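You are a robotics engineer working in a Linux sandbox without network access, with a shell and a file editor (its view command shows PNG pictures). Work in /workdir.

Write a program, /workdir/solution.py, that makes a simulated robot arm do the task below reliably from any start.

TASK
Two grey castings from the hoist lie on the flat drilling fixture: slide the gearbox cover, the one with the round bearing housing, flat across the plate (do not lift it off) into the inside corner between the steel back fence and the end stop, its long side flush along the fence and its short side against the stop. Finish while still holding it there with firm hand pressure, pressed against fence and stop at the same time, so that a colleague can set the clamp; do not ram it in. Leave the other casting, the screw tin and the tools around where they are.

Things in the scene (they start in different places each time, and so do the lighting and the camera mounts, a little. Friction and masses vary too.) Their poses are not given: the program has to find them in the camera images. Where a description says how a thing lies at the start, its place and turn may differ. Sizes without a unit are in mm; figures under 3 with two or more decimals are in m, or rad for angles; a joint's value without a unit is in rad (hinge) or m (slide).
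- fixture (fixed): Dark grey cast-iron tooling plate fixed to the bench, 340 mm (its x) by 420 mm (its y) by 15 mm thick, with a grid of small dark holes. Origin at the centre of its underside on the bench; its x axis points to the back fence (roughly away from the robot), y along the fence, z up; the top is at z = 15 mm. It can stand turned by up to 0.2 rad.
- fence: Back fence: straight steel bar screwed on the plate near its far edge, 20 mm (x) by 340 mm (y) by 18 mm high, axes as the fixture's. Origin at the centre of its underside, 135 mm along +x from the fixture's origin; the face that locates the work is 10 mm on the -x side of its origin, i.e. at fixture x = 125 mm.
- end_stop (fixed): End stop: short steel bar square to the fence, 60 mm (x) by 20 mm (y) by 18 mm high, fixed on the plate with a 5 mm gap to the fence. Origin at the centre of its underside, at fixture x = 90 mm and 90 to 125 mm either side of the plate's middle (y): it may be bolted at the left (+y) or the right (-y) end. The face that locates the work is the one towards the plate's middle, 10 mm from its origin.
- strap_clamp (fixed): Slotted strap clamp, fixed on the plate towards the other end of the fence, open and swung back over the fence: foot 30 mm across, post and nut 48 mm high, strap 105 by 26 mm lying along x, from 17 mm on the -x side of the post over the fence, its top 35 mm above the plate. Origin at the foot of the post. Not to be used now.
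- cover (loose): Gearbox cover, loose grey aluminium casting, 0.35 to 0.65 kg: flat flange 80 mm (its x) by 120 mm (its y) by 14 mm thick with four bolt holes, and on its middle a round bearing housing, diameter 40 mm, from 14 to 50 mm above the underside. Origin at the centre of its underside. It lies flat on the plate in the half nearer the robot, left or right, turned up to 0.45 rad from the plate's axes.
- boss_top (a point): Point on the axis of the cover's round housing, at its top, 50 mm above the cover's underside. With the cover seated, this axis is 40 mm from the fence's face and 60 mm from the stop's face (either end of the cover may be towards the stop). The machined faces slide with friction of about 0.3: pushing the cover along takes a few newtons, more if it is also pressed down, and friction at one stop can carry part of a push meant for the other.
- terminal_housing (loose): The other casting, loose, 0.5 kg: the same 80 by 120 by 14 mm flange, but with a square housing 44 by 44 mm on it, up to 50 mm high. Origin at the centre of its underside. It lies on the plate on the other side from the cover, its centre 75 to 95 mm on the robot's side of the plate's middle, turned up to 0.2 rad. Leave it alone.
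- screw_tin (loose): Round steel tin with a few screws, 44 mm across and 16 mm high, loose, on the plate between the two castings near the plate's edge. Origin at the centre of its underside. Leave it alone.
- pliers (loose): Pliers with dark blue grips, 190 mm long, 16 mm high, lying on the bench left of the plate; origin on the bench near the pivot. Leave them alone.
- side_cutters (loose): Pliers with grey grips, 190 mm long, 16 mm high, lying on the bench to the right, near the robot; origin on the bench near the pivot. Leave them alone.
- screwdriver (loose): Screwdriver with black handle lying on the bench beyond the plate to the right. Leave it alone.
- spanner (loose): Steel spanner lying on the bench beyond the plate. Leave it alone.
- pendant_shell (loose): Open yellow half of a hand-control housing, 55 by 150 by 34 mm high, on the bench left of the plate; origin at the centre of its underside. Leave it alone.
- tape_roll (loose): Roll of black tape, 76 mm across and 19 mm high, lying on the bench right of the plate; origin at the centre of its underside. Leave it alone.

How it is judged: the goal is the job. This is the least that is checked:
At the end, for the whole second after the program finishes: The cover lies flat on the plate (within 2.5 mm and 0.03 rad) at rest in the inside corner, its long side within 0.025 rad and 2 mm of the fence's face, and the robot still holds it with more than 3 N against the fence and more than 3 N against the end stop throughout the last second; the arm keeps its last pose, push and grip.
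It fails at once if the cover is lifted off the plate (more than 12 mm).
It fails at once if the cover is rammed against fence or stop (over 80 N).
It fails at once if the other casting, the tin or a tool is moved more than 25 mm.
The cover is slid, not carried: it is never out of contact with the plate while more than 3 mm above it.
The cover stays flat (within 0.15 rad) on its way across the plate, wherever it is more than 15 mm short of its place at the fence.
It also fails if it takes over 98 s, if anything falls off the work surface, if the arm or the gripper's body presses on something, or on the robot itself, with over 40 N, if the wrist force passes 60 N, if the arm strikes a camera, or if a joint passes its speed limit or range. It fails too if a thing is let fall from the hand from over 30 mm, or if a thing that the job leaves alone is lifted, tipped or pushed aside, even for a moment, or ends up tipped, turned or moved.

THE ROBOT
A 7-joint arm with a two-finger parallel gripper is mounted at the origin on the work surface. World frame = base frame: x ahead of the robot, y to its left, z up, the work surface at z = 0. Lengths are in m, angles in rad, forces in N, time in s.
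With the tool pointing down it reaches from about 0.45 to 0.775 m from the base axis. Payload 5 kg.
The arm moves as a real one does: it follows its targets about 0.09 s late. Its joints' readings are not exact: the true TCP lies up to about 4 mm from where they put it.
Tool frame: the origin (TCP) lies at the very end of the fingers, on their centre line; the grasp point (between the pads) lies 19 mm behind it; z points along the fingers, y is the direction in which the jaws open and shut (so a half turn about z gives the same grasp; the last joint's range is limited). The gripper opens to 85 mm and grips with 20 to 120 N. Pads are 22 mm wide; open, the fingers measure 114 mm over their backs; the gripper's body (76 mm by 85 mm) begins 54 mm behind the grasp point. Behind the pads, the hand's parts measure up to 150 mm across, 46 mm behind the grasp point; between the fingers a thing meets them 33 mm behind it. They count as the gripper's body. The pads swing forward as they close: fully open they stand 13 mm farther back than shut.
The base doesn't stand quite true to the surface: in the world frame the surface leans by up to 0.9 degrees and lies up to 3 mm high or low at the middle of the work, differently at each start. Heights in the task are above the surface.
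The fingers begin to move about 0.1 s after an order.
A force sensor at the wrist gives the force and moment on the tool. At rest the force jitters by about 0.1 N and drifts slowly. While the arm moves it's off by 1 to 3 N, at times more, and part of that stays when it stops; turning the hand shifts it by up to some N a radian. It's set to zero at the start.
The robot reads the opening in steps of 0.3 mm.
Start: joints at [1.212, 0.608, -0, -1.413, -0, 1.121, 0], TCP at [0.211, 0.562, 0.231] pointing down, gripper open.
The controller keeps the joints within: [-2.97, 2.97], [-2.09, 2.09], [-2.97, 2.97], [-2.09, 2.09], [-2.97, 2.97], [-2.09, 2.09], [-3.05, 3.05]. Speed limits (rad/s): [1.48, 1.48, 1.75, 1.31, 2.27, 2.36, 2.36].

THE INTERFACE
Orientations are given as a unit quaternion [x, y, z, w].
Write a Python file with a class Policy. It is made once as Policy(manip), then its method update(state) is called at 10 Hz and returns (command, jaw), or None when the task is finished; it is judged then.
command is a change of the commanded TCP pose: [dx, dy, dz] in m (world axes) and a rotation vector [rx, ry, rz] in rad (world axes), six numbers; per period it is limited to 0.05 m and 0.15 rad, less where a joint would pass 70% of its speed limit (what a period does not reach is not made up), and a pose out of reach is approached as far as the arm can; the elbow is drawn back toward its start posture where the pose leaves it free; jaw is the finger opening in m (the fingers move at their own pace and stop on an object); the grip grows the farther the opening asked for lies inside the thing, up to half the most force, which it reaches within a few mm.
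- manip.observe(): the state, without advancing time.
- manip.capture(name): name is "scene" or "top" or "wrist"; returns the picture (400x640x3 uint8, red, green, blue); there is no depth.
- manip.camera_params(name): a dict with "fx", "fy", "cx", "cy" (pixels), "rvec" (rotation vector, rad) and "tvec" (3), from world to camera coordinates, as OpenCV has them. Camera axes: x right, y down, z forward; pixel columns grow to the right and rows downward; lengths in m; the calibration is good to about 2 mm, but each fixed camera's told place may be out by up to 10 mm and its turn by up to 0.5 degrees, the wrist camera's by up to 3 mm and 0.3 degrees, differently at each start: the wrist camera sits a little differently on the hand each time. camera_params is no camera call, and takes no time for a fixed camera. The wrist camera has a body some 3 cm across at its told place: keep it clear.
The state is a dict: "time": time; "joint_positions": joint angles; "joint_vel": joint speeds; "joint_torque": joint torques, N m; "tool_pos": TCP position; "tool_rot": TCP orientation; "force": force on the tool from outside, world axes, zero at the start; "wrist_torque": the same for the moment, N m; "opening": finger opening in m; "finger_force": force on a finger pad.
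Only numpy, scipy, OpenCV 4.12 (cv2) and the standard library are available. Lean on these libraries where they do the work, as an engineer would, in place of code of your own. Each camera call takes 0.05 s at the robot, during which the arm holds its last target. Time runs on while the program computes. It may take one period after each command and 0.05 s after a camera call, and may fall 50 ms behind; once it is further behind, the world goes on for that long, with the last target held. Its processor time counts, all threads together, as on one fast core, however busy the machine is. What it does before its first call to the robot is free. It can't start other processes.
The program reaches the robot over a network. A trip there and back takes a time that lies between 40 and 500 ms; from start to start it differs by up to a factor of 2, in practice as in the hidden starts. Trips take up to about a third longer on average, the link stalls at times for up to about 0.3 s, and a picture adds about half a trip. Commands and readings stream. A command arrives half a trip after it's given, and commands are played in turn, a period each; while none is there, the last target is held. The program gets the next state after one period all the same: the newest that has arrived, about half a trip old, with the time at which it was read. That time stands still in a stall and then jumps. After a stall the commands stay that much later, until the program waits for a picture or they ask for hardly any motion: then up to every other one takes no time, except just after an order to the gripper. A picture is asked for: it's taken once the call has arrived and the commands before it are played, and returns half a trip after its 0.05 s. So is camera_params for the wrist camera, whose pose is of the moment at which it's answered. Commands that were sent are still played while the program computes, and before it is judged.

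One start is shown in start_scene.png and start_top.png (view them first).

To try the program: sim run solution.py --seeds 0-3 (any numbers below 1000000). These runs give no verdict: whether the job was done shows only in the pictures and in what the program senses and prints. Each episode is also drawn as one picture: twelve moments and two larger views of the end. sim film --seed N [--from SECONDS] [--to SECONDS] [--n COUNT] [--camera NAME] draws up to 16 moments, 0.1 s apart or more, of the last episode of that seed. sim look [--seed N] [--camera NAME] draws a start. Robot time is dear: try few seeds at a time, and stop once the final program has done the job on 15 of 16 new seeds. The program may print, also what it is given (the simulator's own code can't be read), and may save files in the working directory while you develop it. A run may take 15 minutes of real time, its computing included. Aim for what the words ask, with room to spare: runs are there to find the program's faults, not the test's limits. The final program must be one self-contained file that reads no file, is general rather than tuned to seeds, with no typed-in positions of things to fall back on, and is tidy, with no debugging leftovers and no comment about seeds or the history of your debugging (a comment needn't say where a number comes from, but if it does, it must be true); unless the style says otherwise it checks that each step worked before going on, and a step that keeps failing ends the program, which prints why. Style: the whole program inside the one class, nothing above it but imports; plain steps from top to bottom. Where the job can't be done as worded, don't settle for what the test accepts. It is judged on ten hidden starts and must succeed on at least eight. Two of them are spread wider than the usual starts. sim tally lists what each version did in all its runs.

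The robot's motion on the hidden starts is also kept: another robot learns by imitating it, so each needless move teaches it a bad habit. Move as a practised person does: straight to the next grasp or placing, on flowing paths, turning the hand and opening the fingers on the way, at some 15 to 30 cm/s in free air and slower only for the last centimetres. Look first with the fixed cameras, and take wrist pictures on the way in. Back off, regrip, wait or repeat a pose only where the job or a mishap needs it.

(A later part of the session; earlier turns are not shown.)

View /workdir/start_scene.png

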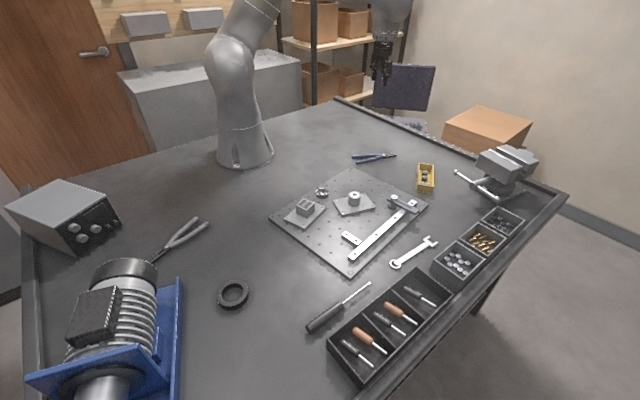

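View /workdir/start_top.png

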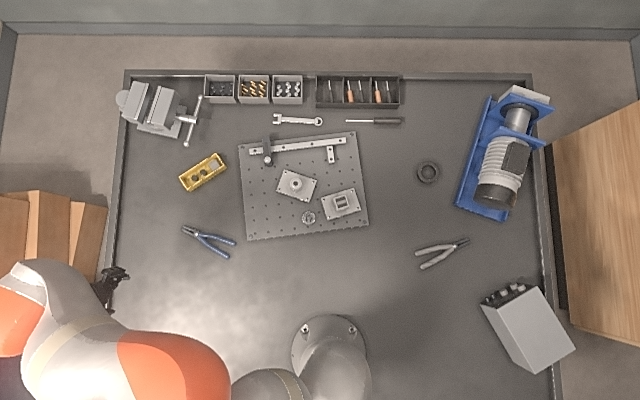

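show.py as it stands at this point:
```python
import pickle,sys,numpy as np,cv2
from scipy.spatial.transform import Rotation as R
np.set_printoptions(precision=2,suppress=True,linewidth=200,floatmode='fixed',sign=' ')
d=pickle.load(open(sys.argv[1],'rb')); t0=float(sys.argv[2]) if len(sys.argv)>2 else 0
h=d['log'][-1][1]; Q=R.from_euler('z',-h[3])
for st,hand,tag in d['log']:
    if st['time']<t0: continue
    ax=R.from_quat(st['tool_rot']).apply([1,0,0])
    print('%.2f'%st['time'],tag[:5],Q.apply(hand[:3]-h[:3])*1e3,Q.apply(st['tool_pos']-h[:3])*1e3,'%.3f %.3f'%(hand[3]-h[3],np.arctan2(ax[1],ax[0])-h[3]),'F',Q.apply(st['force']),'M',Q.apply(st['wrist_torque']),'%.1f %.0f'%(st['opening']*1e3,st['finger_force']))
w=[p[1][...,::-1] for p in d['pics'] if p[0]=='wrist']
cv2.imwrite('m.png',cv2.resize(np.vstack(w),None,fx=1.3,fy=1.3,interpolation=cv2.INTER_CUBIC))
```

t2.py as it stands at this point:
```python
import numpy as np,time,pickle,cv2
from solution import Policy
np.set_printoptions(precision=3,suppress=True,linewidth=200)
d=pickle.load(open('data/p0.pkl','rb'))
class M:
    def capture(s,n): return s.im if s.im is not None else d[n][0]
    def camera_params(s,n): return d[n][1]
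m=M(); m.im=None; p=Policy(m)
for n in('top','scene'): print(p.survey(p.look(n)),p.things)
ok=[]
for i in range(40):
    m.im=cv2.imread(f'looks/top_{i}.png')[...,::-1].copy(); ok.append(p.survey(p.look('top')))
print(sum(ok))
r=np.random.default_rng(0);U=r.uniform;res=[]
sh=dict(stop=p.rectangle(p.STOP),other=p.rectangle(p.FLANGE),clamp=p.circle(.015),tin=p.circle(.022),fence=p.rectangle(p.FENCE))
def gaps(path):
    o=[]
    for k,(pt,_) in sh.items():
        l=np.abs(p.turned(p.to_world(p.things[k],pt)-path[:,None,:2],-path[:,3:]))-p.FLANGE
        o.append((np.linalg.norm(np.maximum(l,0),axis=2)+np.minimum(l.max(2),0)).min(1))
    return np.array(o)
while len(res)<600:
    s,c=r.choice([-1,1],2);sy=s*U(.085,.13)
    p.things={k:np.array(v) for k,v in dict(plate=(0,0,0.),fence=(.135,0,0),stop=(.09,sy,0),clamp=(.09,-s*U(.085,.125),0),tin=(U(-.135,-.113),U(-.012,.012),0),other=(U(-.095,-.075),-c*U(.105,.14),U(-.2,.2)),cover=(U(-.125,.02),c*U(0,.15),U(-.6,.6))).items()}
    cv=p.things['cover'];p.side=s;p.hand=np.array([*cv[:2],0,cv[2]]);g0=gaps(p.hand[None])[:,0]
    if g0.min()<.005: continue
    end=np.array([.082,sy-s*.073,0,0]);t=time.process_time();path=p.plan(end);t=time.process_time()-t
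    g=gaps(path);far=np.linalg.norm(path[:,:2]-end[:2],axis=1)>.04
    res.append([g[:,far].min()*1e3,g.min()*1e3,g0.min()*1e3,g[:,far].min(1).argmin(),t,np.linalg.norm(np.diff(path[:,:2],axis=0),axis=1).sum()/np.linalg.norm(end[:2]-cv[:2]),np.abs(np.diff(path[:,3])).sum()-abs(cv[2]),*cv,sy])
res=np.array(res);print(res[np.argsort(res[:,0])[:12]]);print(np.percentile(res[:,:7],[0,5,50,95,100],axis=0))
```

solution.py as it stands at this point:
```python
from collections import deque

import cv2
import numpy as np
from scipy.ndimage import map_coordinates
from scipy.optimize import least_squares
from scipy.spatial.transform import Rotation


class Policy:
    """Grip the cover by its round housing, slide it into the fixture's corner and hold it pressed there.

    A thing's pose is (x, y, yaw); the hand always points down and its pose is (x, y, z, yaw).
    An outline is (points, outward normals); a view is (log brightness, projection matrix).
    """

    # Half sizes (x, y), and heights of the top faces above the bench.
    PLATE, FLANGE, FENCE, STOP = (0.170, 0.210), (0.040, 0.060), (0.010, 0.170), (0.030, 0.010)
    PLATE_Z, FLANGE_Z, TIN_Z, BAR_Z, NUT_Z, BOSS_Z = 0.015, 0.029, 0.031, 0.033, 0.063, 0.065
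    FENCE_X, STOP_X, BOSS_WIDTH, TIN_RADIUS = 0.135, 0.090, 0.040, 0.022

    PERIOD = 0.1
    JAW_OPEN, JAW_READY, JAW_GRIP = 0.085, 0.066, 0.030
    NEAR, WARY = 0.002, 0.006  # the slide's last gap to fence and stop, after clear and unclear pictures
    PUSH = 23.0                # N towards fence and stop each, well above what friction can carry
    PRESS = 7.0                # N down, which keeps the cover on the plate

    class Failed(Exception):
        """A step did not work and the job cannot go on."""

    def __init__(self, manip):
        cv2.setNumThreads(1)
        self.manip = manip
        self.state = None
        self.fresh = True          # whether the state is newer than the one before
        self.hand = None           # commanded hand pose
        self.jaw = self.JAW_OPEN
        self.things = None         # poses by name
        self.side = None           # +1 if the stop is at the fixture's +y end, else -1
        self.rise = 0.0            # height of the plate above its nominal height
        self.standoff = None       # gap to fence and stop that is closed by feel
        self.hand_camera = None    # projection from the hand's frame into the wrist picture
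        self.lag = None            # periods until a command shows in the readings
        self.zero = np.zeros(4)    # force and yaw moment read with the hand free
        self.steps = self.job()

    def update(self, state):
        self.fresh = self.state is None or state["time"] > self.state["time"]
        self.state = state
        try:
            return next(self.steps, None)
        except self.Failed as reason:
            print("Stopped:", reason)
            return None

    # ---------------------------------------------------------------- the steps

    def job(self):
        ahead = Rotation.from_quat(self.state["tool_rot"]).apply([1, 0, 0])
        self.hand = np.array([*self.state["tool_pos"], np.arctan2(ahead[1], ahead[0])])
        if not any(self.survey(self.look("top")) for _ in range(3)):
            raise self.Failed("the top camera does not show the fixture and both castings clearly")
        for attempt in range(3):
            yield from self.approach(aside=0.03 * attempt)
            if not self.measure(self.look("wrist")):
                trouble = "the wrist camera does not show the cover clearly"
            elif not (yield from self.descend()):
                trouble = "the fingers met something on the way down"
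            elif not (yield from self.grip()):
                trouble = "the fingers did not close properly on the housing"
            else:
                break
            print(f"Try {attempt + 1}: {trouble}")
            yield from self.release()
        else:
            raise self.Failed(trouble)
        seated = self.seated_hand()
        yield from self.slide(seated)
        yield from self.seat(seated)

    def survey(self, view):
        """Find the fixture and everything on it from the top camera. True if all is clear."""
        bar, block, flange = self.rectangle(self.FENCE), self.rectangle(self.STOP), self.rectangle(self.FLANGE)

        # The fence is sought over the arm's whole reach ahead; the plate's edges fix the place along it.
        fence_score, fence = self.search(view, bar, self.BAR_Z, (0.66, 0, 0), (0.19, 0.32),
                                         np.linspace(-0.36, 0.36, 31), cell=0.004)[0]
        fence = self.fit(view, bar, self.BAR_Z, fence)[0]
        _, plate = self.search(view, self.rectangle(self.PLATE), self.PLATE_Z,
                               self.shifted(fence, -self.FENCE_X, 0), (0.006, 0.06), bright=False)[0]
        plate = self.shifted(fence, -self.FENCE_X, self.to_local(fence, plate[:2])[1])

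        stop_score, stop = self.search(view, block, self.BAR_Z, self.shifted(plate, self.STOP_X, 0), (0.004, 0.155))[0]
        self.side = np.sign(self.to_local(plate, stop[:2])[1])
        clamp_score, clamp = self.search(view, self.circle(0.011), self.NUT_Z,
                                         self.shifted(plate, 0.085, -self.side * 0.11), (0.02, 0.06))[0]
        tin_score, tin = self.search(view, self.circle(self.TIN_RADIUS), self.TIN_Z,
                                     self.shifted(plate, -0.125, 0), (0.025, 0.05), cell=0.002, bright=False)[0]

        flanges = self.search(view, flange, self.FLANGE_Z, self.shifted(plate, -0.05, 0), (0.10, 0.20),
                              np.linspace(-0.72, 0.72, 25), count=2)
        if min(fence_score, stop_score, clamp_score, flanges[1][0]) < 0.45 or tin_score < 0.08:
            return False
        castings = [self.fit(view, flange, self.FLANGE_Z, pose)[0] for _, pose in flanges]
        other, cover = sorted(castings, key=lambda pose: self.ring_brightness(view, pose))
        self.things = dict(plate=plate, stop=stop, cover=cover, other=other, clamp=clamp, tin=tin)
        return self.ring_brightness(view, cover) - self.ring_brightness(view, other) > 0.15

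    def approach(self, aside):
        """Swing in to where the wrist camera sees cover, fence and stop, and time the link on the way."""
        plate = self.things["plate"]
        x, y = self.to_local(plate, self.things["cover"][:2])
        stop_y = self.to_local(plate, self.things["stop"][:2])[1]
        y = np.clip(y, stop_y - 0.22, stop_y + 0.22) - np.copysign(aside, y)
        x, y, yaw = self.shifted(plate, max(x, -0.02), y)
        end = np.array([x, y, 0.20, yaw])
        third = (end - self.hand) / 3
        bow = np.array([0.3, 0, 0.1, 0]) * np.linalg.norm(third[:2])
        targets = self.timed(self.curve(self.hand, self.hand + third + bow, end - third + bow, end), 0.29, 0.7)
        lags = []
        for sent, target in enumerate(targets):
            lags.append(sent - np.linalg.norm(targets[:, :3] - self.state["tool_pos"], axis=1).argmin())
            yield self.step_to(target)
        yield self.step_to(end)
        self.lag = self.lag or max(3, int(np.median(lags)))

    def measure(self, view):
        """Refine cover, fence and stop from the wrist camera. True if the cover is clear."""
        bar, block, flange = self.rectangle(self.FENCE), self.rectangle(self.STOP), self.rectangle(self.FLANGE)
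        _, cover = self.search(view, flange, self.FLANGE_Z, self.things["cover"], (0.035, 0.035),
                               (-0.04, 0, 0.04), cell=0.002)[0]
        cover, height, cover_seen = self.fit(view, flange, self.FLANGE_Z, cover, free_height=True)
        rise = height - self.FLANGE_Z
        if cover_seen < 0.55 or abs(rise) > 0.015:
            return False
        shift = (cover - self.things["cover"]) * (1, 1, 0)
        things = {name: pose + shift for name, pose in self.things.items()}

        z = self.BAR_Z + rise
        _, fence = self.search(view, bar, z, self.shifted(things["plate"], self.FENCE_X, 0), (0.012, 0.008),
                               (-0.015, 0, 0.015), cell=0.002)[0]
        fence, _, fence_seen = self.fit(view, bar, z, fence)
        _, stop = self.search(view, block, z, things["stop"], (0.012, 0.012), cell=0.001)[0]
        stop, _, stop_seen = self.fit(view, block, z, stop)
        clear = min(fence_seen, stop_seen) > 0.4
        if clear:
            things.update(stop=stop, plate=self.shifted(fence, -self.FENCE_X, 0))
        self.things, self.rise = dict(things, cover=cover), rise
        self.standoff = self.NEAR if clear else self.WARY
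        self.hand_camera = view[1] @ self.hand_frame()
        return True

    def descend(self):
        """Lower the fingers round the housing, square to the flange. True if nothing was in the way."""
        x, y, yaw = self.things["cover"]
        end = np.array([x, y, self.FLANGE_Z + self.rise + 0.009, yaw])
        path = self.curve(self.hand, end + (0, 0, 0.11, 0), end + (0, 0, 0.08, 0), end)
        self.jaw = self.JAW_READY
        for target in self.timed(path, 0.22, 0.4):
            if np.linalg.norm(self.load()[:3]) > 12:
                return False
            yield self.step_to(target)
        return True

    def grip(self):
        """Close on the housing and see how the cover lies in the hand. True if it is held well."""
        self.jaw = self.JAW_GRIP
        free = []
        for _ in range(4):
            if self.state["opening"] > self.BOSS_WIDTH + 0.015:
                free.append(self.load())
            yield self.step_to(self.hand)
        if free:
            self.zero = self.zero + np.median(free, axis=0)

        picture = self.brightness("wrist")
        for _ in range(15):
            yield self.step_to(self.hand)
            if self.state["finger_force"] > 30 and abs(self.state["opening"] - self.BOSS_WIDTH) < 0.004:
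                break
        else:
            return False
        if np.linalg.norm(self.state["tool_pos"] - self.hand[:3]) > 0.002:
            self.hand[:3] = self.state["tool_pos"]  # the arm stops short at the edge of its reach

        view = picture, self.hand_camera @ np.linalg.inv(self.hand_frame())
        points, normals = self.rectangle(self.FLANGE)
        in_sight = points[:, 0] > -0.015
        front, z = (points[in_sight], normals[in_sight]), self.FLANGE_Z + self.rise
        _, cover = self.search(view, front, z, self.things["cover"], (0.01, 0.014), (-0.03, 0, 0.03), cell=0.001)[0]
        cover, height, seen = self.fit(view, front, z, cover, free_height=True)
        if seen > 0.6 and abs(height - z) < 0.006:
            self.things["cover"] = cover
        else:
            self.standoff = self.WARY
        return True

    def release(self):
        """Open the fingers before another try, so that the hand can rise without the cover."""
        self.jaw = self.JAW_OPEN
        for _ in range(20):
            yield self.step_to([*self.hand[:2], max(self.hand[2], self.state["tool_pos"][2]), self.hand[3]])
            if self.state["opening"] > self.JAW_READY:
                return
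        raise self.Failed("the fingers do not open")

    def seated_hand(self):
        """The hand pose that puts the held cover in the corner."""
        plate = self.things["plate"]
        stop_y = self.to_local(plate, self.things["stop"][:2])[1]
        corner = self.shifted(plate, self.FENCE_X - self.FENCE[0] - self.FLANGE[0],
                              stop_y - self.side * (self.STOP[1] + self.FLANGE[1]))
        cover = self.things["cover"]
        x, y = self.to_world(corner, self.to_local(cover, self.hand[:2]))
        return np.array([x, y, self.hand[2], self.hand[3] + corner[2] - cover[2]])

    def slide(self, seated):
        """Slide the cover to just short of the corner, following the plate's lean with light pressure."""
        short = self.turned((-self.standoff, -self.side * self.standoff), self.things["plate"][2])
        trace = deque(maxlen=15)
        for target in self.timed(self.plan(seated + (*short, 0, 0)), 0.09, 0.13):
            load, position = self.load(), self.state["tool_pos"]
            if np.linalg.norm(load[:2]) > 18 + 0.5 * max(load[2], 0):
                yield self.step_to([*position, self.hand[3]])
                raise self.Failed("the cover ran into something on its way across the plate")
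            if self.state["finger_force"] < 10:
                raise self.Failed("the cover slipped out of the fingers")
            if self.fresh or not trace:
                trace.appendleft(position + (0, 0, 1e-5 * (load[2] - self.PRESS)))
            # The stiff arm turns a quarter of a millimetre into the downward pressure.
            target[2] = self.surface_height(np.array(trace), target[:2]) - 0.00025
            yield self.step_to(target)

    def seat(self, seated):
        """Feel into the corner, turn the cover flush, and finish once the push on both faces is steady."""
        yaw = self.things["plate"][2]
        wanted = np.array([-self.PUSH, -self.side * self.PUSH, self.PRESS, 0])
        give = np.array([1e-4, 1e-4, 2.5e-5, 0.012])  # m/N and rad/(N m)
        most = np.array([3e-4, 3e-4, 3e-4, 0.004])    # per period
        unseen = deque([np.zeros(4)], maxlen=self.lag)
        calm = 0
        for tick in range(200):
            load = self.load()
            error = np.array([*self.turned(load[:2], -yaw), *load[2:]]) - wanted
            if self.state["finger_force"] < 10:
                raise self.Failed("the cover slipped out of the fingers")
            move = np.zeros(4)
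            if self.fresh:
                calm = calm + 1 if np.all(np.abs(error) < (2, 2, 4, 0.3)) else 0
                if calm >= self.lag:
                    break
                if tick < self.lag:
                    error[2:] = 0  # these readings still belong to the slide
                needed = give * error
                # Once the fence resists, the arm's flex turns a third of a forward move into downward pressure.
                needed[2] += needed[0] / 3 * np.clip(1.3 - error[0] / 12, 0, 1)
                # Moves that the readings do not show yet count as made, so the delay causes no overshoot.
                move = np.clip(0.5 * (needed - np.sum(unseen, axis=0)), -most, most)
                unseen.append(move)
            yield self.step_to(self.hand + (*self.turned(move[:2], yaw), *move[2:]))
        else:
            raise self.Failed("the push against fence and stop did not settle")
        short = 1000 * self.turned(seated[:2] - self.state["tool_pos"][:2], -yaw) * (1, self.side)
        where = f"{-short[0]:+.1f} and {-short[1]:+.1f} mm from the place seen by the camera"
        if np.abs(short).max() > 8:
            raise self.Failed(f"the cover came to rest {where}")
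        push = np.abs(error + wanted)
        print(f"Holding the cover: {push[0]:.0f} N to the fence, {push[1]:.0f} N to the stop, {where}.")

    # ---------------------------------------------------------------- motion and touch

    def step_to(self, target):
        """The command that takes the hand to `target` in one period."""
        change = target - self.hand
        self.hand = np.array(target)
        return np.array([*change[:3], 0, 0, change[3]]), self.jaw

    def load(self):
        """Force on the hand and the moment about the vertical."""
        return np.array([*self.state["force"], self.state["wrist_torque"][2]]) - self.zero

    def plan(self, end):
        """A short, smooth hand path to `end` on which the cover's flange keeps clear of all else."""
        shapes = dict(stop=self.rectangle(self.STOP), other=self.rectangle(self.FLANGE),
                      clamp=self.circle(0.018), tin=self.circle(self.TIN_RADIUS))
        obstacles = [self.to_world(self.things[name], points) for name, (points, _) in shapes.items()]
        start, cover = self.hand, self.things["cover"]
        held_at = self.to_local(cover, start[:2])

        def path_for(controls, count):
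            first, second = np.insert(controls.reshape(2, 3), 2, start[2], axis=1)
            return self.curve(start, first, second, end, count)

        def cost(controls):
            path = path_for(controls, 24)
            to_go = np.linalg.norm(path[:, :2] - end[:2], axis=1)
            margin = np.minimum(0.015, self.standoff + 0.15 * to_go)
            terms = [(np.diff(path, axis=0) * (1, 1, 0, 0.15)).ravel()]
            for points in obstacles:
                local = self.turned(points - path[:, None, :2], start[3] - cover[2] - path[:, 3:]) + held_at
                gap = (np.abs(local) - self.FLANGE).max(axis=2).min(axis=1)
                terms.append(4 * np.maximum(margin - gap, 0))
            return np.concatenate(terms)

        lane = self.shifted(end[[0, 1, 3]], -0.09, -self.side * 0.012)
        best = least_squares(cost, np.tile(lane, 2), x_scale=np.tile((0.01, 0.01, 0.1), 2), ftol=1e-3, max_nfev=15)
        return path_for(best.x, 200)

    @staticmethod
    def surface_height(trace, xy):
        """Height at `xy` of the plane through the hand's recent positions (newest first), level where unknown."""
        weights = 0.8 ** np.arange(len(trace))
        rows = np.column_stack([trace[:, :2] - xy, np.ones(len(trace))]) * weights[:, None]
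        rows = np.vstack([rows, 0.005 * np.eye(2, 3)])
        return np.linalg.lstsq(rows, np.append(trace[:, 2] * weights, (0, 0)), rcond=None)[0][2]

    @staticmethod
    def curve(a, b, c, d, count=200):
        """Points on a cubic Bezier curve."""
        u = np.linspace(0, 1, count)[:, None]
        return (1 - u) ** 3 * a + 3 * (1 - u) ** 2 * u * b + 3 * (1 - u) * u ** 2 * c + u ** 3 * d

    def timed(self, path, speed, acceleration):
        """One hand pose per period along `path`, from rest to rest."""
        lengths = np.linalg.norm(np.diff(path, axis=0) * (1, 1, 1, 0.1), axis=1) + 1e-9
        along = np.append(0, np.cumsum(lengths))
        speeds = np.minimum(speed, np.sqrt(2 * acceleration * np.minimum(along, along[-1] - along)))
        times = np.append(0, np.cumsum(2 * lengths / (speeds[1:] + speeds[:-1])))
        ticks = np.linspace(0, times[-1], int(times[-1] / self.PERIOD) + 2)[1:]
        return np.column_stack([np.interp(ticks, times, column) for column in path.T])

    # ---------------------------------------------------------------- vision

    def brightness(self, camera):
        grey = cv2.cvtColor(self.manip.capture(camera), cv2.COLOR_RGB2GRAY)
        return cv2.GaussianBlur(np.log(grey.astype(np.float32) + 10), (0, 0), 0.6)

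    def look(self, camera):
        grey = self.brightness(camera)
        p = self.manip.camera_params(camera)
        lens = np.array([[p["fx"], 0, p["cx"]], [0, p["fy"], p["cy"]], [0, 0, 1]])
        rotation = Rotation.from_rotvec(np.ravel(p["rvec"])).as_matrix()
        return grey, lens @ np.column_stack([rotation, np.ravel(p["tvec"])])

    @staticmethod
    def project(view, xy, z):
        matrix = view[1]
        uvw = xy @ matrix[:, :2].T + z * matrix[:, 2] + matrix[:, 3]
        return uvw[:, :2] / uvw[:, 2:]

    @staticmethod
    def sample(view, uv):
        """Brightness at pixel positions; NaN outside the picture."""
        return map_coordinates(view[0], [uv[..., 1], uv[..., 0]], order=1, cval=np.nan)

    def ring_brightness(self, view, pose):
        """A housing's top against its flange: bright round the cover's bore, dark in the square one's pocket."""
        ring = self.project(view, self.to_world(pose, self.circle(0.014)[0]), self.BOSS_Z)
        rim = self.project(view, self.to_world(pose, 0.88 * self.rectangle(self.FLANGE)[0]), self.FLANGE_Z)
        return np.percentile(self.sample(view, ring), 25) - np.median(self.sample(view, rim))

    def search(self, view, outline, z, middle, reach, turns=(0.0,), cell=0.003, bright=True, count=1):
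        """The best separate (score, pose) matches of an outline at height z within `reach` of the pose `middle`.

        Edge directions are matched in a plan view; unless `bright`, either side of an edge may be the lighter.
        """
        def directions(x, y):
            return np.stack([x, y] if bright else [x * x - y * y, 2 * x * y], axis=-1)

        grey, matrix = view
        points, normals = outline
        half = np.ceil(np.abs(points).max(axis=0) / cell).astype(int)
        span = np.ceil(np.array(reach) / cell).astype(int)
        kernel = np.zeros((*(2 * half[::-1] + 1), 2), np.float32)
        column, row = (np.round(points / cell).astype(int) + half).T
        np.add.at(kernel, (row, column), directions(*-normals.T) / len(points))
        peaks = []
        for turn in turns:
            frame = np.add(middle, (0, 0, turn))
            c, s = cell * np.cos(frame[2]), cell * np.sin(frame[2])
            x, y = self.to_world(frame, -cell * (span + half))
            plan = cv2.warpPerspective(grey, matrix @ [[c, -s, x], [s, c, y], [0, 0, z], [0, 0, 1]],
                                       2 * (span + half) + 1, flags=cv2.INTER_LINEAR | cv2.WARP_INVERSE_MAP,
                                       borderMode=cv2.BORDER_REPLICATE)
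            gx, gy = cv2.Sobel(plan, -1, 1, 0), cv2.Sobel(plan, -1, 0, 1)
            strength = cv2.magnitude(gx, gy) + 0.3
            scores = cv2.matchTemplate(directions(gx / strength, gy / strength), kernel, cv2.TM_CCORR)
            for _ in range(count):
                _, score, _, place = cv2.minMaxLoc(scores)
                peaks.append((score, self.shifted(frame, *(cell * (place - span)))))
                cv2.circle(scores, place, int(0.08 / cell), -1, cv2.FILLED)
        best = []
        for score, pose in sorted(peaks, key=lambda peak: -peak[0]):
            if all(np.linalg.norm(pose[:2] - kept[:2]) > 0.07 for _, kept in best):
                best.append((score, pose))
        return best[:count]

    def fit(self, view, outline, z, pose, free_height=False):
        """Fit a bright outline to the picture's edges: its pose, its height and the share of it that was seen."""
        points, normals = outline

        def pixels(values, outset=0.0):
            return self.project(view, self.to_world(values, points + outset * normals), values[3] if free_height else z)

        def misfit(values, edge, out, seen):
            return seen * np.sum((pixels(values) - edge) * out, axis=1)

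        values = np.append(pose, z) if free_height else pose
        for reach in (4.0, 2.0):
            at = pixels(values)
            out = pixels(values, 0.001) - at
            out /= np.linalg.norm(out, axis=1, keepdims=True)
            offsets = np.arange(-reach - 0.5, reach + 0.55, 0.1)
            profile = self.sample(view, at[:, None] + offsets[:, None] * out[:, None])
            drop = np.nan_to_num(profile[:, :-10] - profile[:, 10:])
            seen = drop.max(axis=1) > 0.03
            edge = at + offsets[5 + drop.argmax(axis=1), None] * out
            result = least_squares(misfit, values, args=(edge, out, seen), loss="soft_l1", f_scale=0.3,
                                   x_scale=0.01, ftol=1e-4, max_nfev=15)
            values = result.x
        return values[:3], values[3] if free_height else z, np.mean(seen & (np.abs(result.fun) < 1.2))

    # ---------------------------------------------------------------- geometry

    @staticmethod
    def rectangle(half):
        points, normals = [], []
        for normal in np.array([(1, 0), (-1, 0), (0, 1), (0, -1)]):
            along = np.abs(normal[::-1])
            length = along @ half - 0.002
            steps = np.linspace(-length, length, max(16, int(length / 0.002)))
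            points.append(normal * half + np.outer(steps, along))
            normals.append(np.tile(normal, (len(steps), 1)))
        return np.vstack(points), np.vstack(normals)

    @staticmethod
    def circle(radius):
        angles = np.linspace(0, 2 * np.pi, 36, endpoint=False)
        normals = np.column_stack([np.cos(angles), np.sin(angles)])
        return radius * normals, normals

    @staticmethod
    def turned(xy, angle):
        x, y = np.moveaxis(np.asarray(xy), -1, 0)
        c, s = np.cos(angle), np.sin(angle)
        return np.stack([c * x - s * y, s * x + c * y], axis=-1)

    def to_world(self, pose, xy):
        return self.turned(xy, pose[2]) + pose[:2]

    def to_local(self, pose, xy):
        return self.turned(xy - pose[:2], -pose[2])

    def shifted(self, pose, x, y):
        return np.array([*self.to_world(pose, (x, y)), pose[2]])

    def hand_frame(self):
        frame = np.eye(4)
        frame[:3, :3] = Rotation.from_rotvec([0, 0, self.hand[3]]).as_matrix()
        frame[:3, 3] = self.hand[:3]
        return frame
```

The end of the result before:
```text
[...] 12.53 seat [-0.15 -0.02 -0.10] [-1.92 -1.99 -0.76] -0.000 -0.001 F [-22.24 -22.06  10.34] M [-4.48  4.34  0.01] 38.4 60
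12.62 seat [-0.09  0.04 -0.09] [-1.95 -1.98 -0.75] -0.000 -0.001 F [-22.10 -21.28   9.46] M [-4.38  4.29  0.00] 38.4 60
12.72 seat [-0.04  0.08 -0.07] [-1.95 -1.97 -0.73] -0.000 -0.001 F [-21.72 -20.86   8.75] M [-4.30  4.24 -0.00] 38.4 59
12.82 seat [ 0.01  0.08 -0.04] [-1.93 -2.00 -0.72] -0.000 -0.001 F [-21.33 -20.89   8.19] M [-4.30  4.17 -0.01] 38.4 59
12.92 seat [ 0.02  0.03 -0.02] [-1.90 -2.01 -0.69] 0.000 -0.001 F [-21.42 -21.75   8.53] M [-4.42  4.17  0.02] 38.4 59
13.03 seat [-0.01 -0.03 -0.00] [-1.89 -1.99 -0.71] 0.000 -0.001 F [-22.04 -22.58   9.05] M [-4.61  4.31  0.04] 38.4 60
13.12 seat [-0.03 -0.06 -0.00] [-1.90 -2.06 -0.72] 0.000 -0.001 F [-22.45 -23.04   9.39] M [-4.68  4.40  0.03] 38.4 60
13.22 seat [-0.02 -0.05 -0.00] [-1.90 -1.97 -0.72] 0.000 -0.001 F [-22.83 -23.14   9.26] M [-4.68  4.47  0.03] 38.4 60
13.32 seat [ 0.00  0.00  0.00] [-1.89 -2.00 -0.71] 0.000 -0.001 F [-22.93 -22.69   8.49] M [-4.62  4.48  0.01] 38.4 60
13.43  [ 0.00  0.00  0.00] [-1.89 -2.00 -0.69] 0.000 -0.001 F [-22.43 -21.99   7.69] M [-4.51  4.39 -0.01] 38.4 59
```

```bash
cd /workdir; python3 - <<'E'
s=open('solution.py').read()
s=s.replace("NEAR, WARY = 0.002, 0.006","NEAR, WARY = 0.003, 0.007")
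i=s.index("            move = np.zeros(4)\n");j=s.index("            yield self.step_to(self.hand + (*self.turned(move")
s=s[:i]+'''            if not self.fresh:
                yield self.step_to(self.hand)
                continue
            calm = calm + 1 if np.all(np.abs(error) < (2, 2, 4, 0.3)) else 0
            if calm > self.lag:
                break
            if tick < self.lag:
                error[2:] = 0  # these readings still belong to the slide
            needed = give * error
            # Once the fence resists, the arm flexes and turns a third of a forward move into a downward one.
            needed[2] += needed[0] / 3 * np.clip(1.3 - error[0] / 12, 0, 1)
            # Moves that the readings do not show yet count as made, which limits the overshoot from the delay.
            move = np.zeros(4) if calm else np.clip(0.45 * (needed - np.sum(unseen, axis=0)), -most, most)
            unseen.append(move)
'''+s[j:]
open('solution.py','w').write(s)
w=open('wrap.txt').read()
open('f_yaw.py','w').write(s+w+'''
    def seated_hand(s):
        s.standoff=s.WARY
        return super().seated_hand()+(0,0,0,0.045)
''')
open('f_grip.py','w').write(s+w+'''
    def grip(s):
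        ok=yield from super().grip()
        s.n=getattr(s,'n',0)+1
        return ok and s.n>1
''')
open('f_lag.py','w').write(s+w+'''
B2=Policy
class Policy(B2):
    def update(s,st):
        s.q=getattr(s,'q',[])+[st]
        return super().update(next((a for a in s.q if a['time']>st['time']-0.35)))
''')
E
sim run f_yaw.py --seeds 5; python3 show.py $(ls -t data/r*|head -1) 9 | awk 'NR%4==0'; sim run f_grip.py --seeds 15; sim run f_lag.py --seeds 17;  python3 show.py data/r48.5346.pkl 99
```

View /workdir/m.png

```text
seed 5: ran (15.49 s, 0.13 s of it while the program computed)
  peaks (forces smoothed over 0.04 s; joint_speed as a share of its limit): {'wrist_N': 32.75, 'joint_speed': 0.49}
  printed:
    Holding the cover: 22 N to the fence, 22 N to the stop, -2.1 and -0.1 mm from the place seen by the camera.
    LOG data/r49.2353.pkl  0.94/33.0 1.00/29.0 1.00/29.0 1.00/26.5 0.84/30.5 1.00/30.5 1.00/25.7 lag 4 0.007
    slide 29 Fz 9.7..16.5 end 9.7
    seat 46 Fz 8.9..15.8 end 9.4
seed 5 drawn, picture: /workdir/pics/film_12_5.png
1 run
9.38 seat [-6.52 -8.50 -1.29] [-10.36 -12.43  -1.13] 0.034 0.055 F [-1.58 -2.69  9.16] M [ 0.16  0.72  0.15] 38.4 59
9.78 seat [-5.31 -7.32 -1.27] [-6.38 -8.61 -1.02] 0.035 0.034 F [-1.15 -3.50  9.23] M [ 0.11  0.64  0.12] 38.4 59
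10.18 seat [-4.09 -6.13 -1.24] [-5.16 -7.45 -0.99] 0.036 0.035 F [-0.77 -3.38  8.88] M [ 0.05  0.58  0.11] 38.4 59
10.58 seat [-2.99 -5.02 -1.14] [-4.28 -6.47 -1.00] 0.035 0.035 F [-6.12 -5.74 12.52] M [-0.29  1.61 -0.20] 38.4 60
10.97 seat [-2.39 -4.07 -0.88] [-3.77 -5.59 -1.02] 0.030 0.033 F [-12.49  -7.66  15.15] M [-0.61  2.87 -0.64] 38.4 60
11.38 seat [-1.79 -3.08 -0.70] [-3.35 -4.59 -0.91] 0.024 0.028 F [-13.57  -7.38  12.24] M [-0.68  3.06 -0.78] 38.4 60
11.78 seat [-1.26 -2.10 -0.53] [-2.89 -3.63 -0.83] 0.017 0.022 F [-14.50  -7.42  10.43] M [-0.72  3.21 -0.87] 38.4 59
12.18 seat [-0.79 -1.10 -0.37] [-2.52 -2.61 -0.76] 0.010 0.015 F [-15.22  -7.32   9.56] M [-0.76  3.38 -0.92] 38.4 59
12.58 seat [-0.42 -0.54 -0.24] [-2.21 -2.15 -0.68] 0.005 0.008 F [-16.88 -13.71   9.05] M [-1.99  3.70 -0.64] 38.4 59
12.98 seat [-0.18 -0.16 -0.11] [-1.99 -2.02 -0.59] 0.002 0.004 F [-18.93 -17.29   9.61] M [-2.79  4.12 -0.46] 38.4 59
13.38 seat [-0.02 -0.04 -0.02] [-1.92 -1.90 -0.53] 0.000 0.000 F [-20.37 -20.37   9.48] M [-3.43  4.43 -0.22] 38.4 60
13.78 seat [ 0.00  0.00  0.00] [-1.91 -1.85 -0.51] 0.000 -0.001 F [-21.26 -21.36   9.08] M [-3.67  4.61 -0.12] 38.4 60
seed 15: ran (19.11 s, 0.13 s of it while the program computed)
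  peaks (forces smoothed over 0.04 s; joint_speed as a share of its limit): {'wrist_N': 32.7, 'joint_speed': 0.42}
  printed:
    Try 1: the fingers did not close properly on the housing
    Holding the cover: 21 N to the fence, 22 N to the stop, -0.4 and -0.4 mm from the place seen by the camera.
    LOG data/r48.9903.pkl  0.96/33.0 1.00/29.0 1.00/29.0 1.00/27.7 0.87/31.7 1.00/31.7 1.00/27.2 1.00/27.6 0.89/31.6 1.00/31.6 1.00/27.1 lag 4 0.003
    slide 27 Fz 10.0..18.8 end 10.2
    seat 33 Fz 8.5..19.2 end 10.3
seed 15 drawn, picture: /workdir/pics/film_13_15.png
1 run
seed 17: ran (17.67 s, 0.13 s of it while the program computed)
  peaks (forces smoothed over 0.04 s; joint_speed as a share of its limit): {'wrist_N': 33.12, 'joint_speed': 0.36}
  printed:
    Holding the cover: 23 N to the fence, 23 N to the stop, +1.2 and +1.5 mm from the place seen by the camera.
    LOG data/r48.5346.pkl  0.94/33.0 1.00/29.0 1.00/29.0 0.97/35.0 0.43/39.0 1.00/39.0 1.00/33.1 lag 8 0.003
    slide 31 Fz 1.6..20.2 end 20.2
    seat 70 Fz 9.3..24.7 end 10.0
seed 17 drawn, picture: /workdir/pics/film_14_17.png
1 run
```

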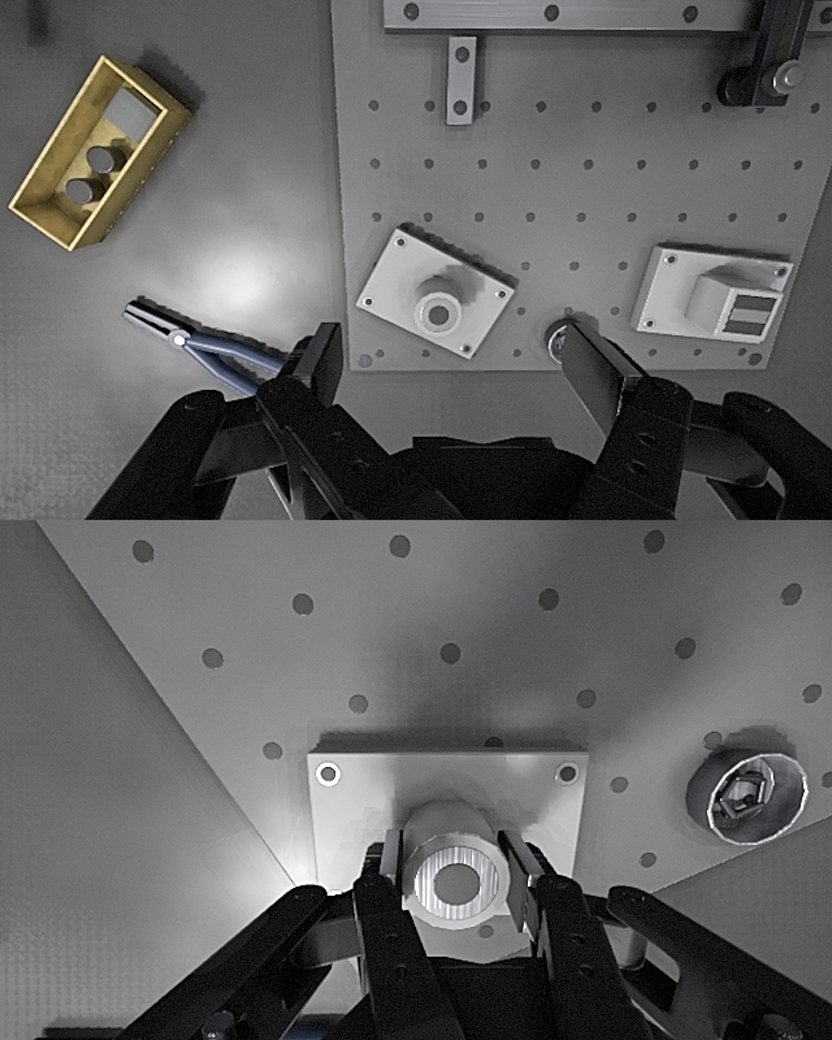

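```bash
cd /workdir; python3 - <<'E'
s=open('solution.py').read()
def rep(a,b):
    global s
    assert s.count(a)==1,a
    s=s.replace(a,b)
rep("max(x, -0.02)","max(x, -0.005)");rep("[x, y, 0.20, yaw]","[x, y, 0.21, yaw]")
rep('"""Open the fingers before another try, so that the hand can rise without the cover."""','"""Open the fingers and lift them clear of the housing before another try."""')
rep('''                return
        raise self.Failed("the fingers do not open")
''','''                break
        else:
            raise self.Failed("the fingers do not open")
        while self.hand[2] < self.BOSS_Z + self.rise + 0.005:
            yield self.step_to(self.hand + (0, 0, 0.01, 0))
''')
open('solution.py','w').write(s)
E
for s in $(seq 40 99); do f=$(sim look --seed $s --camera top | awk '{print $2}'); mv $f looks/top_$s.png; done
cat > t3.py <<'E'
exec(open('t2.py').read().split("for n in(")[0])
R=[]
for i in range(100):
    m.im=cv2.imread(f'looks/top_{i}.png')[...,::-1].copy(); v=p.look('top')
    if not p.survey(v): print('FAIL',i); continue
    T=p.things; L={k:np.abs(p.to_local(T['plate'],T[k][:2])) for k in T}
    R.append([*L['stop'],*L['clamp'],*L['tin'],*L['other'],np.hypot(*T['cover'][:2]),p.ring_brightness(v,T['cover']),p.ring_brightness(v,T['other'])])
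print(len(R));print(np.min(R,0));print(np.max(R,0));print(np.argmin(R,0))
E
python3 t3.py
```

```text
FAIL 51
99
[ 0.09   0.09   0.088  0.083  0.113  0.     0.075  0.108  0.417 -0.175 -0.898]
[ 0.09   0.126  0.091  0.125  0.137  0.012  0.093  0.14   0.6    0.101 -0.46 ]
[ 8  2 50 57  1 15 26 20 88 37 44]
```

```bash
cd /workdir; cat > t4.py <<'E'
exec(open('t2.py').read().split("for n in(")[0])
o=p.search
def s(*a,**k):
    r=o(*a,**k);print(r);return r
p.search=s
m.im=cv2.imread('looks/top_51.png')[...,::-1].copy(); v=p.look('top');p.survey(v)
if p.things: print([p.ring_brightness(v,p.things[k]) for k in('cover','other')])
cv2.imwrite('m.png',np.hstack([cv2.resize(cv2.imread(f'looks/top_{i}.png')[60:300,190:470],None,fx=3,fy=3,interpolation=cv2.INTER_CUBIC) for i in(51,88)]))
E
python3 t4.py
```

View /workdir/m.png

```text
[(0.7894697189331055, array([ 0.586, -0.147, -0.144]))]
[(0.40292710065841675, array([ 0.45 , -0.123, -0.142]))]
[(0.8391014337539673, array([ 0.527, -0.24 , -0.142]))]
[(0.8710881471633911, array([ 0.557, -0.036, -0.142]))]
[(0.29468005895614624, array([ 0.334, -0.113, -0.142]))]
[(0.7864822149276733, array([ 0.385,  0.013, -0.142])), (0.39348334074020386, array([ 0.309, -0.248, -0.142]))]
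```

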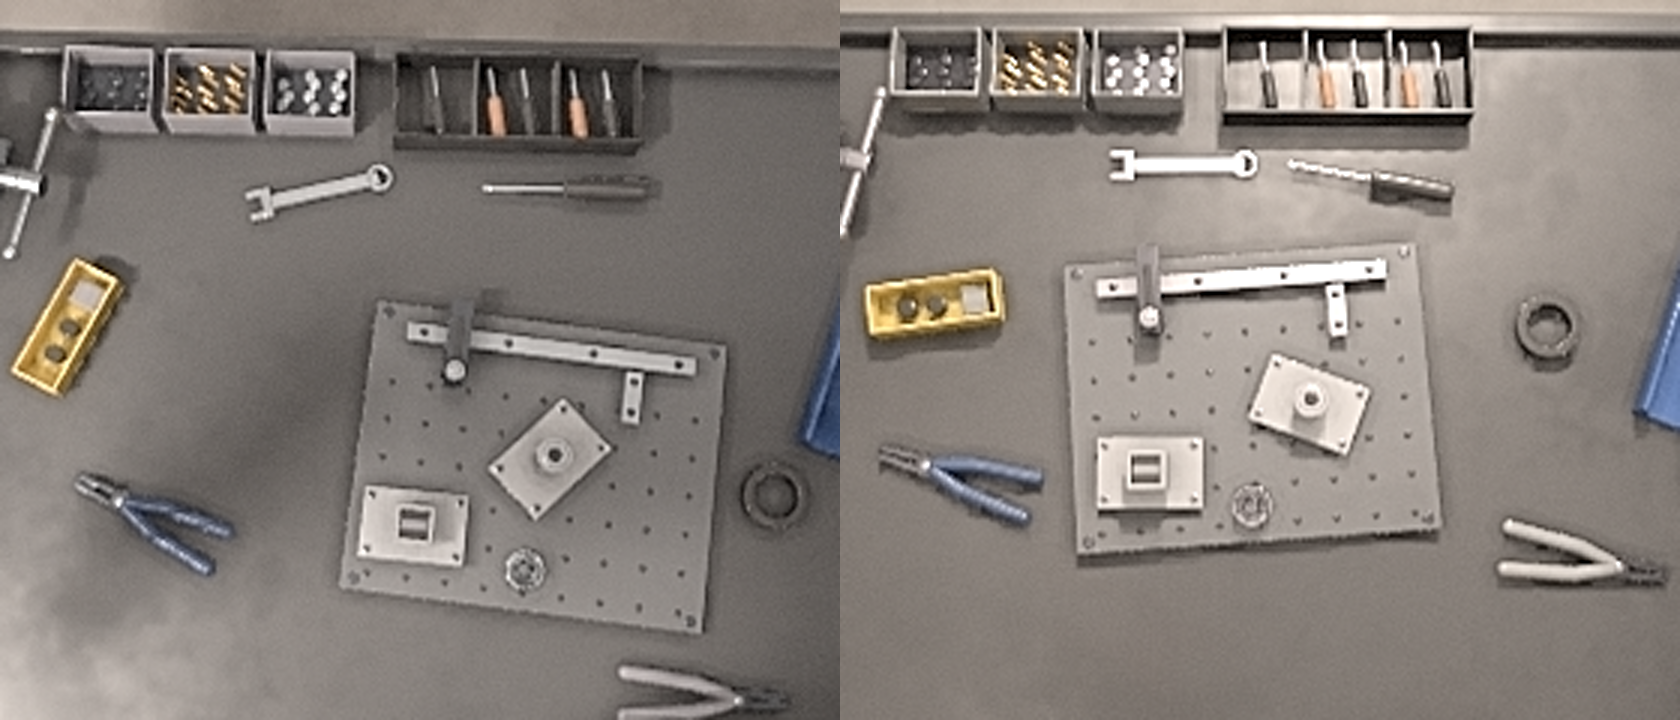

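```bash
cd /workdir; python3 - <<'E'
s=open('solution.py').read()
def rep(a,b):
    global s
    assert s.count(a)==1,a
    s=s.replace(a,b)
rep("""self.shifted(plate, -0.05, 0), (0.10, 0.20),
                              np.linspace(-0.72, 0.72, 25), count=2)""","""self.shifted(plate, -0.04, 0), (0.11, 0.20),
                              np.linspace(-1.54, 1.54, 45), count=2)""")
rep("np.linspace(-0.36, 0.36, 31)","np.linspace(-0.48, 0.48, 41)")
rep("(1, 1, 1, 0.1), axis=1)","(1, 1, 1, speed / self.TURN_RATE), axis=1)")
rep("    PERIOD = 0.1\n","    PERIOD = 0.1\n    TURN_RATE = 1.3            # rad/s at most, within what the last joint follows\n")
open('solution.py','w').write(s)
E
python3 t3.py; sed -i 's/U(-.6,.6)/U(-1.2,1.2)/; s/U(-.125,.02)/U(-.125,.03)/' t2.py; OMP_NUM_THREADS=1 python3 t2.py | tail -17;  cat solution.py wrap.txt > dbg.py; for s in 51 88; do sim run dbg.py --seeds $s; done
```

```text
100
[ 0.09   0.09   0.088  0.083  0.113  0.     0.075  0.108  0.417 -0.173 -0.9  ]
[ 0.09   0.126  0.091  0.125  0.137  0.012  0.093  0.14   0.6    0.101 -0.46 ]
[ 0  2 69 58  1 15 26 20 89 37 44]
True {'plate': array([ 0.511, -0.106, -0.203]), 'stop': array([ 0.624, -0.004, -0.203]), 'cover': array([ 0.493, -0.221, -0.093]), 'other': array([ 0.455,  0.023, -0.232]), 'clamp': array([ 0.579, -0.214, -0.203]), 'tin': array([ 0.377, -0.085, -0.203])}
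False {'plate': array([ 0.511, -0.106, -0.203]), 'stop': array([ 0.624, -0.004, -0.203]), 'cover': array([ 0.493, -0.221, -0.093]), 'other': array([ 0.455,  0.023, -0.232]), 'clamp': array([ 0.579, -0.214, -0.203]), 'tin': array([ 0.377, -0.085, -0.203])}
40
seed 51: ran (12.86 s, 0.17 s of it while the program computed)
  peaks (forces smoothed over 0.04 s; joint_speed as a share of its limit): {'wrist_N': 31.63, 'joint_speed': 0.43}
  printed:
    Holding the cover: 21 N to the fence, 22 N to the stop, -0.6 and +0.5 mm from the place seen by the camera.
    LOG data/r50.7286.pkl  0.94/33.0 1.00/29.0 1.00/29.0 1.00/28.0 0.94/32.0 1.00/32.0 1.00/27.9 lag 3 0.003
    slide 18 Fz 15.6..21.0 end 16.6
    seat 30 Fz 9.4..20.7 end 9.4
seed 51 drawn, picture: /workdir/pics/film_15_51.png
1 run
seed 88: ran (14.65 s, 0.17 s of it while the program computed)
  peaks (forces smoothed over 0.04 s; joint_speed as a share of its limit): {'wrist_N': 32.54, 'joint_speed': 0.32}
  printed:
    Holding the cover: 21 N to the fence, 23 N to the stop, +2.6 and -0.0 mm from the place seen by the camera.
    LOG data/r49.0941.pkl  0.95/33.0 0.96/29.0 1.00/29.0 1.00/32.1 0.93/36.1 1.00/36.1 0.93/29.8 lag 4 0.003
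    slide 22 Fz 9.7..19.4 end 9.7
    seat 42 Fz 7.8..14.8 end 8.7
seed 88 drawn, picture: /workdir/pics/film_16_88.png
1 run
Traceback (most recent call last):
  File "/workdir/t2.py", line 27, in <module>
    end=np.array([.082,sy-s*.073,0,0]);t=time.process_time();path=p.plan(end);t=time.process_time()-t
                                                                  ~~~~~~^^^^^
  File "/workdir/solution.py", line 311, in plan
    best = least_squares(cost, np.tile(lane, 2), x_scale=np.tile((0.01, 0.01, 0.1), 2), ftol=1e-3, max_nfev=15)
  File "/workdir/solution.py", line 302, in cost
    margin = np.minimum(0.015, self.standoff + 0.15 * to_go)
                               ~~~~~~~~~~~~~~^~~~~~~~~~~~~~
TypeError: unsupported operand type(s) for +: 'NoneType' and 'float'
```

```bash
cd /workdir; sed -i 's/^r=np.random/p.standoff=.003;r=np.random/' t2.py; OMP_NUM_THREADS=1 python3 t2.py | tail -17
```

```text
[[ 3.643  2.725 18.365  4.     0.037  1.    -0.     0.029 -0.061 -0.966  0.128]
 [ 4.694  3.     5.206  3.     0.061  1.017  0.    -0.098 -0.088  0.818  0.117]
 [ 5.078  3.     5.078  0.     0.046  1.674  0.066  0.015 -0.115  0.054 -0.105]
 [ 5.217  3.     5.217  3.     0.073  1.046  0.    -0.098 -0.096  0.739  0.111]
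 [ 5.396  3.     5.396  3.     0.065  1.077  0.047 -0.08  -0.088  0.13  -0.128]
 [ 5.633  3.     5.633  3.     0.051  1.005  0.    -0.053 -0.054  0.058  0.097]
 [ 5.828  2.445  5.828  2.     0.033  1.127  0.    -0.001  0.109  1.178 -0.09 ]
 [ 5.85   3.     5.85   3.     0.072  1.035 -0.    -0.058 -0.061  0.99   0.128]
 [ 5.963  3.     5.963  3.     0.064  1.018  0.    -0.04  -0.066  0.375  0.096]
 [ 6.051  3.     6.051  3.     0.054  1.026  0.193 -0.065  0.084 -0.06  -0.114]
 [ 6.131  2.881 31.588  4.     0.039  1.     0.     0.022 -0.042 -1.065  0.111]
 [ 6.161  3.     6.161  3.     0.049  1.094  0.    -0.083  0.068  0.766  0.105]]
[[  3.643 -11.119   5.078   0.      0.023   1.     -0.   ]
 [  7.452   3.      7.675   0.      0.03    1.     -0.   ]
 [ 13.542   3.     29.62    1.      0.052   1.034   0.   ]
 [ 22.466   3.     61.404   4.      0.076   1.313   0.063]
 [ 29.055   3.     78.972   4.      0.098   1.722   0.269]]
```

```bash
cd /workdir; python3 - <<'E'
s=open('solution.py').read()
i=s.index("        shapes = dict(stop");j=s.index("    @staticmethod\n    def surface_height")
s=s[:i]+'''        shapes = dict(stop=self.rectangle(self.STOP)[0], other=self.rectangle(self.FLANGE)[0],
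                      clamp=self.circle(0.018)[0], tin=self.circle(self.TIN_RADIUS)[0],
                      plate=self.rectangle(self.FENCE)[0] + (self.FENCE_X, 0))
        obstacles = [self.to_world(self.things[name], points) for name, points in shapes.items()]
        start, cover = self.hand, self.things["cover"]
        held_at = self.to_local(cover, start[:2])

        def path_for(controls, count):
            first, second = np.insert(controls.reshape(2, 3), 2, start[2], axis=1)
            return self.curve(start, first, second, end, count)

        def gaps(path, points):
            local = self.turned(points - path[:, None, :2], start[3] - cover[2] - path[:, 3:]) + held_at
            beyond = np.abs(local) - self.FLANGE
            return np.maximum(beyond[..., 0], beyond[..., 1]).min(axis=1)

        def cost(controls):
            path = path_for(controls, 24)
            to_go = np.linalg.norm(path[:, :2] - end[:2], axis=1)
            margin = np.minimum(0.015, self.standoff + 0.15 * to_go)
            strides = np.diff(path, axis=0) * (1, 1, 0, 0.15)
            return np.append(strides, [4 * np.maximum(margin - gaps(path, points), 0) for points in obstacles])

        lane = self.shifted(end[[0, 1, 3]], -0.09, -self.side * 0.012)
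        best = least_squares(cost, np.tile(lane, 2), x_scale=np.tile((0.01, 0.01, 0.1), 2), ftol=1e-3, max_nfev=15)
        for points in obstacles:
            gap = gaps(path_for(best.x, 60), points)
            if gap.min() < min(gap[0] - 0.001, 0.001):
                raise self.Failed("there is no clear way across the plate")
        return path_for(best.x, 200)

'''+s[j:]
open('solution.py','w').write(s)
E
OMP_NUM_THREADS=1 python3 t2.py | tail -8; sim run solution.py --seeds 1000-1007
```

```text
 [ 6.161  3.     6.161  3.     0.047  1.094  0.    -0.083  0.068  0.766  0.105]
 [ 6.186  3.     6.186  3.     0.046  1.038  0.    -0.121  0.086  0.69   0.127]
 [ 6.32   3.     6.32   3.     0.063  1.18   0.091 -0.114 -0.09  -0.22  -0.103]]
[[ 4.694  1.783  5.078  0.     0.02   1.    -0.   ]
 [ 7.674  3.     7.675  0.     0.028  1.    -0.   ]
 [13.502  3.    29.62   1.     0.048  1.035  0.   ]
 [22.466  3.    61.404  4.     0.068  1.313  0.063]
 [29.055  3.    78.972  4.     0.085  1.722  0.269]]
seed 1000: ran (15.42 s, 0.16 s of it while the program computed)
  peaks (forces smoothed over 0.04 s; joint_speed as a share of its limit): {'wrist_N': 34.55, 'joint_speed': 0.31}
  printed:
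    Holding the cover: 21 N to the fence, 23 N to the stop, +1.3 and +0.4 mm from the place seen by the camera.
seed 1001: ran (16.67 s, 0.18 s of it while the program computed)
  peaks (forces smoothed over 0.04 s; joint_speed as a share of its limit): {'wrist_N': 33.59, 'joint_speed': 0.4}
  printed:
    Holding the cover: 21 N to the fence, 22 N to the stop, -0.3 and +1.1 mm from the place seen by the camera.
seed 1002: ran (16.14 s, 0.17 s of it while the program computed)
  peaks (forces smoothed over 0.04 s; joint_speed as a share of its limit): {'wrist_N': 32.73, 'joint_speed': 0.33}
  printed:
    Holding the cover: 22 N to the fence, 23 N to the stop, +4.8 and +0.8 mm from the place seen by the camera.
seed 1003: ran (15.82 s, 0.17 s of it while the program computed)
  peaks (forces smoothed over 0.04 s; joint_speed as a share of its limit): {'wrist_N': 32.01, 'joint_speed': 0.37}
  printed:
    Holding the cover: 22 N to the fence, 22 N to the stop, +1.6 and +4.7 mm from the place seen by the camera.
seed 1004: ran (13.59 s, 0.23 s of it while the program computed)
  peaks (forces smoothed over 0.04 s; joint_speed as a share of its limit): {'wrist_N': 33.19, 'joint_speed': 0.32}
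  printed:
    Holding the cover: 22 N to the fence, 23 N to the stop, +0.3 and +0.6 mm from the place seen by the camera.
seed 1005: ran (13.08 s, 0.13 s of it while the program computed)
  peaks (forces smoothed over 0.04 s; joint_speed as a share of its limit): {'wrist_N': 32.81, 'joint_speed': 0.32}
  printed:
    Holding the cover: 22 N to the fence, 22 N to the stop, -1.1 and +1.1 mm from the place seen by the camera.
seed 1006: ran (13.47 s, 0.28 s of it while the program computed)
  peaks (forces smoothed over 0.04 s; joint_speed as a share of its limit): {'wrist_N': 32.07, 'joint_speed': 0.38}
  printed:
    Holding the cover: 22 N to the fence, 22 N to the stop, -0.7 and +0.8 mm from the place seen by the camera.
seed 1007: ran (16.17 s, 0.19 s of it while the program computed)
  peaks (forces smoothed over 0.04 s; joint_speed as a share of its limit): {'wrist_N': 35.96, 'joint_speed': 0.37}
  printed:
    Holding the cover: 22 N to the fence, 23 N to the stop, +0.9 and +1.2 mm from the place seen by the camera.
seed 1000 drawn, picture: /workdir/pics/film_24_1000.png
seed 1001 drawn, picture: /workdir/pics/film_24_1001.png
seed 1002 drawn, picture: /workdir/pics/film_24_1002.png
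seed 1003 drawn, picture: /workdir/pics/film_24_1003.png
seed 1004 drawn, picture: /workdir/pics/film_24_1004.png
seed 1005 drawn, picture: /workdir/pics/film_24_1005.png
seed 1006 drawn, picture: /workdir/pics/film_24_1006.png
seed 1007 drawn, picture: /workdir/pics/film_24_1007.png
8 run
```

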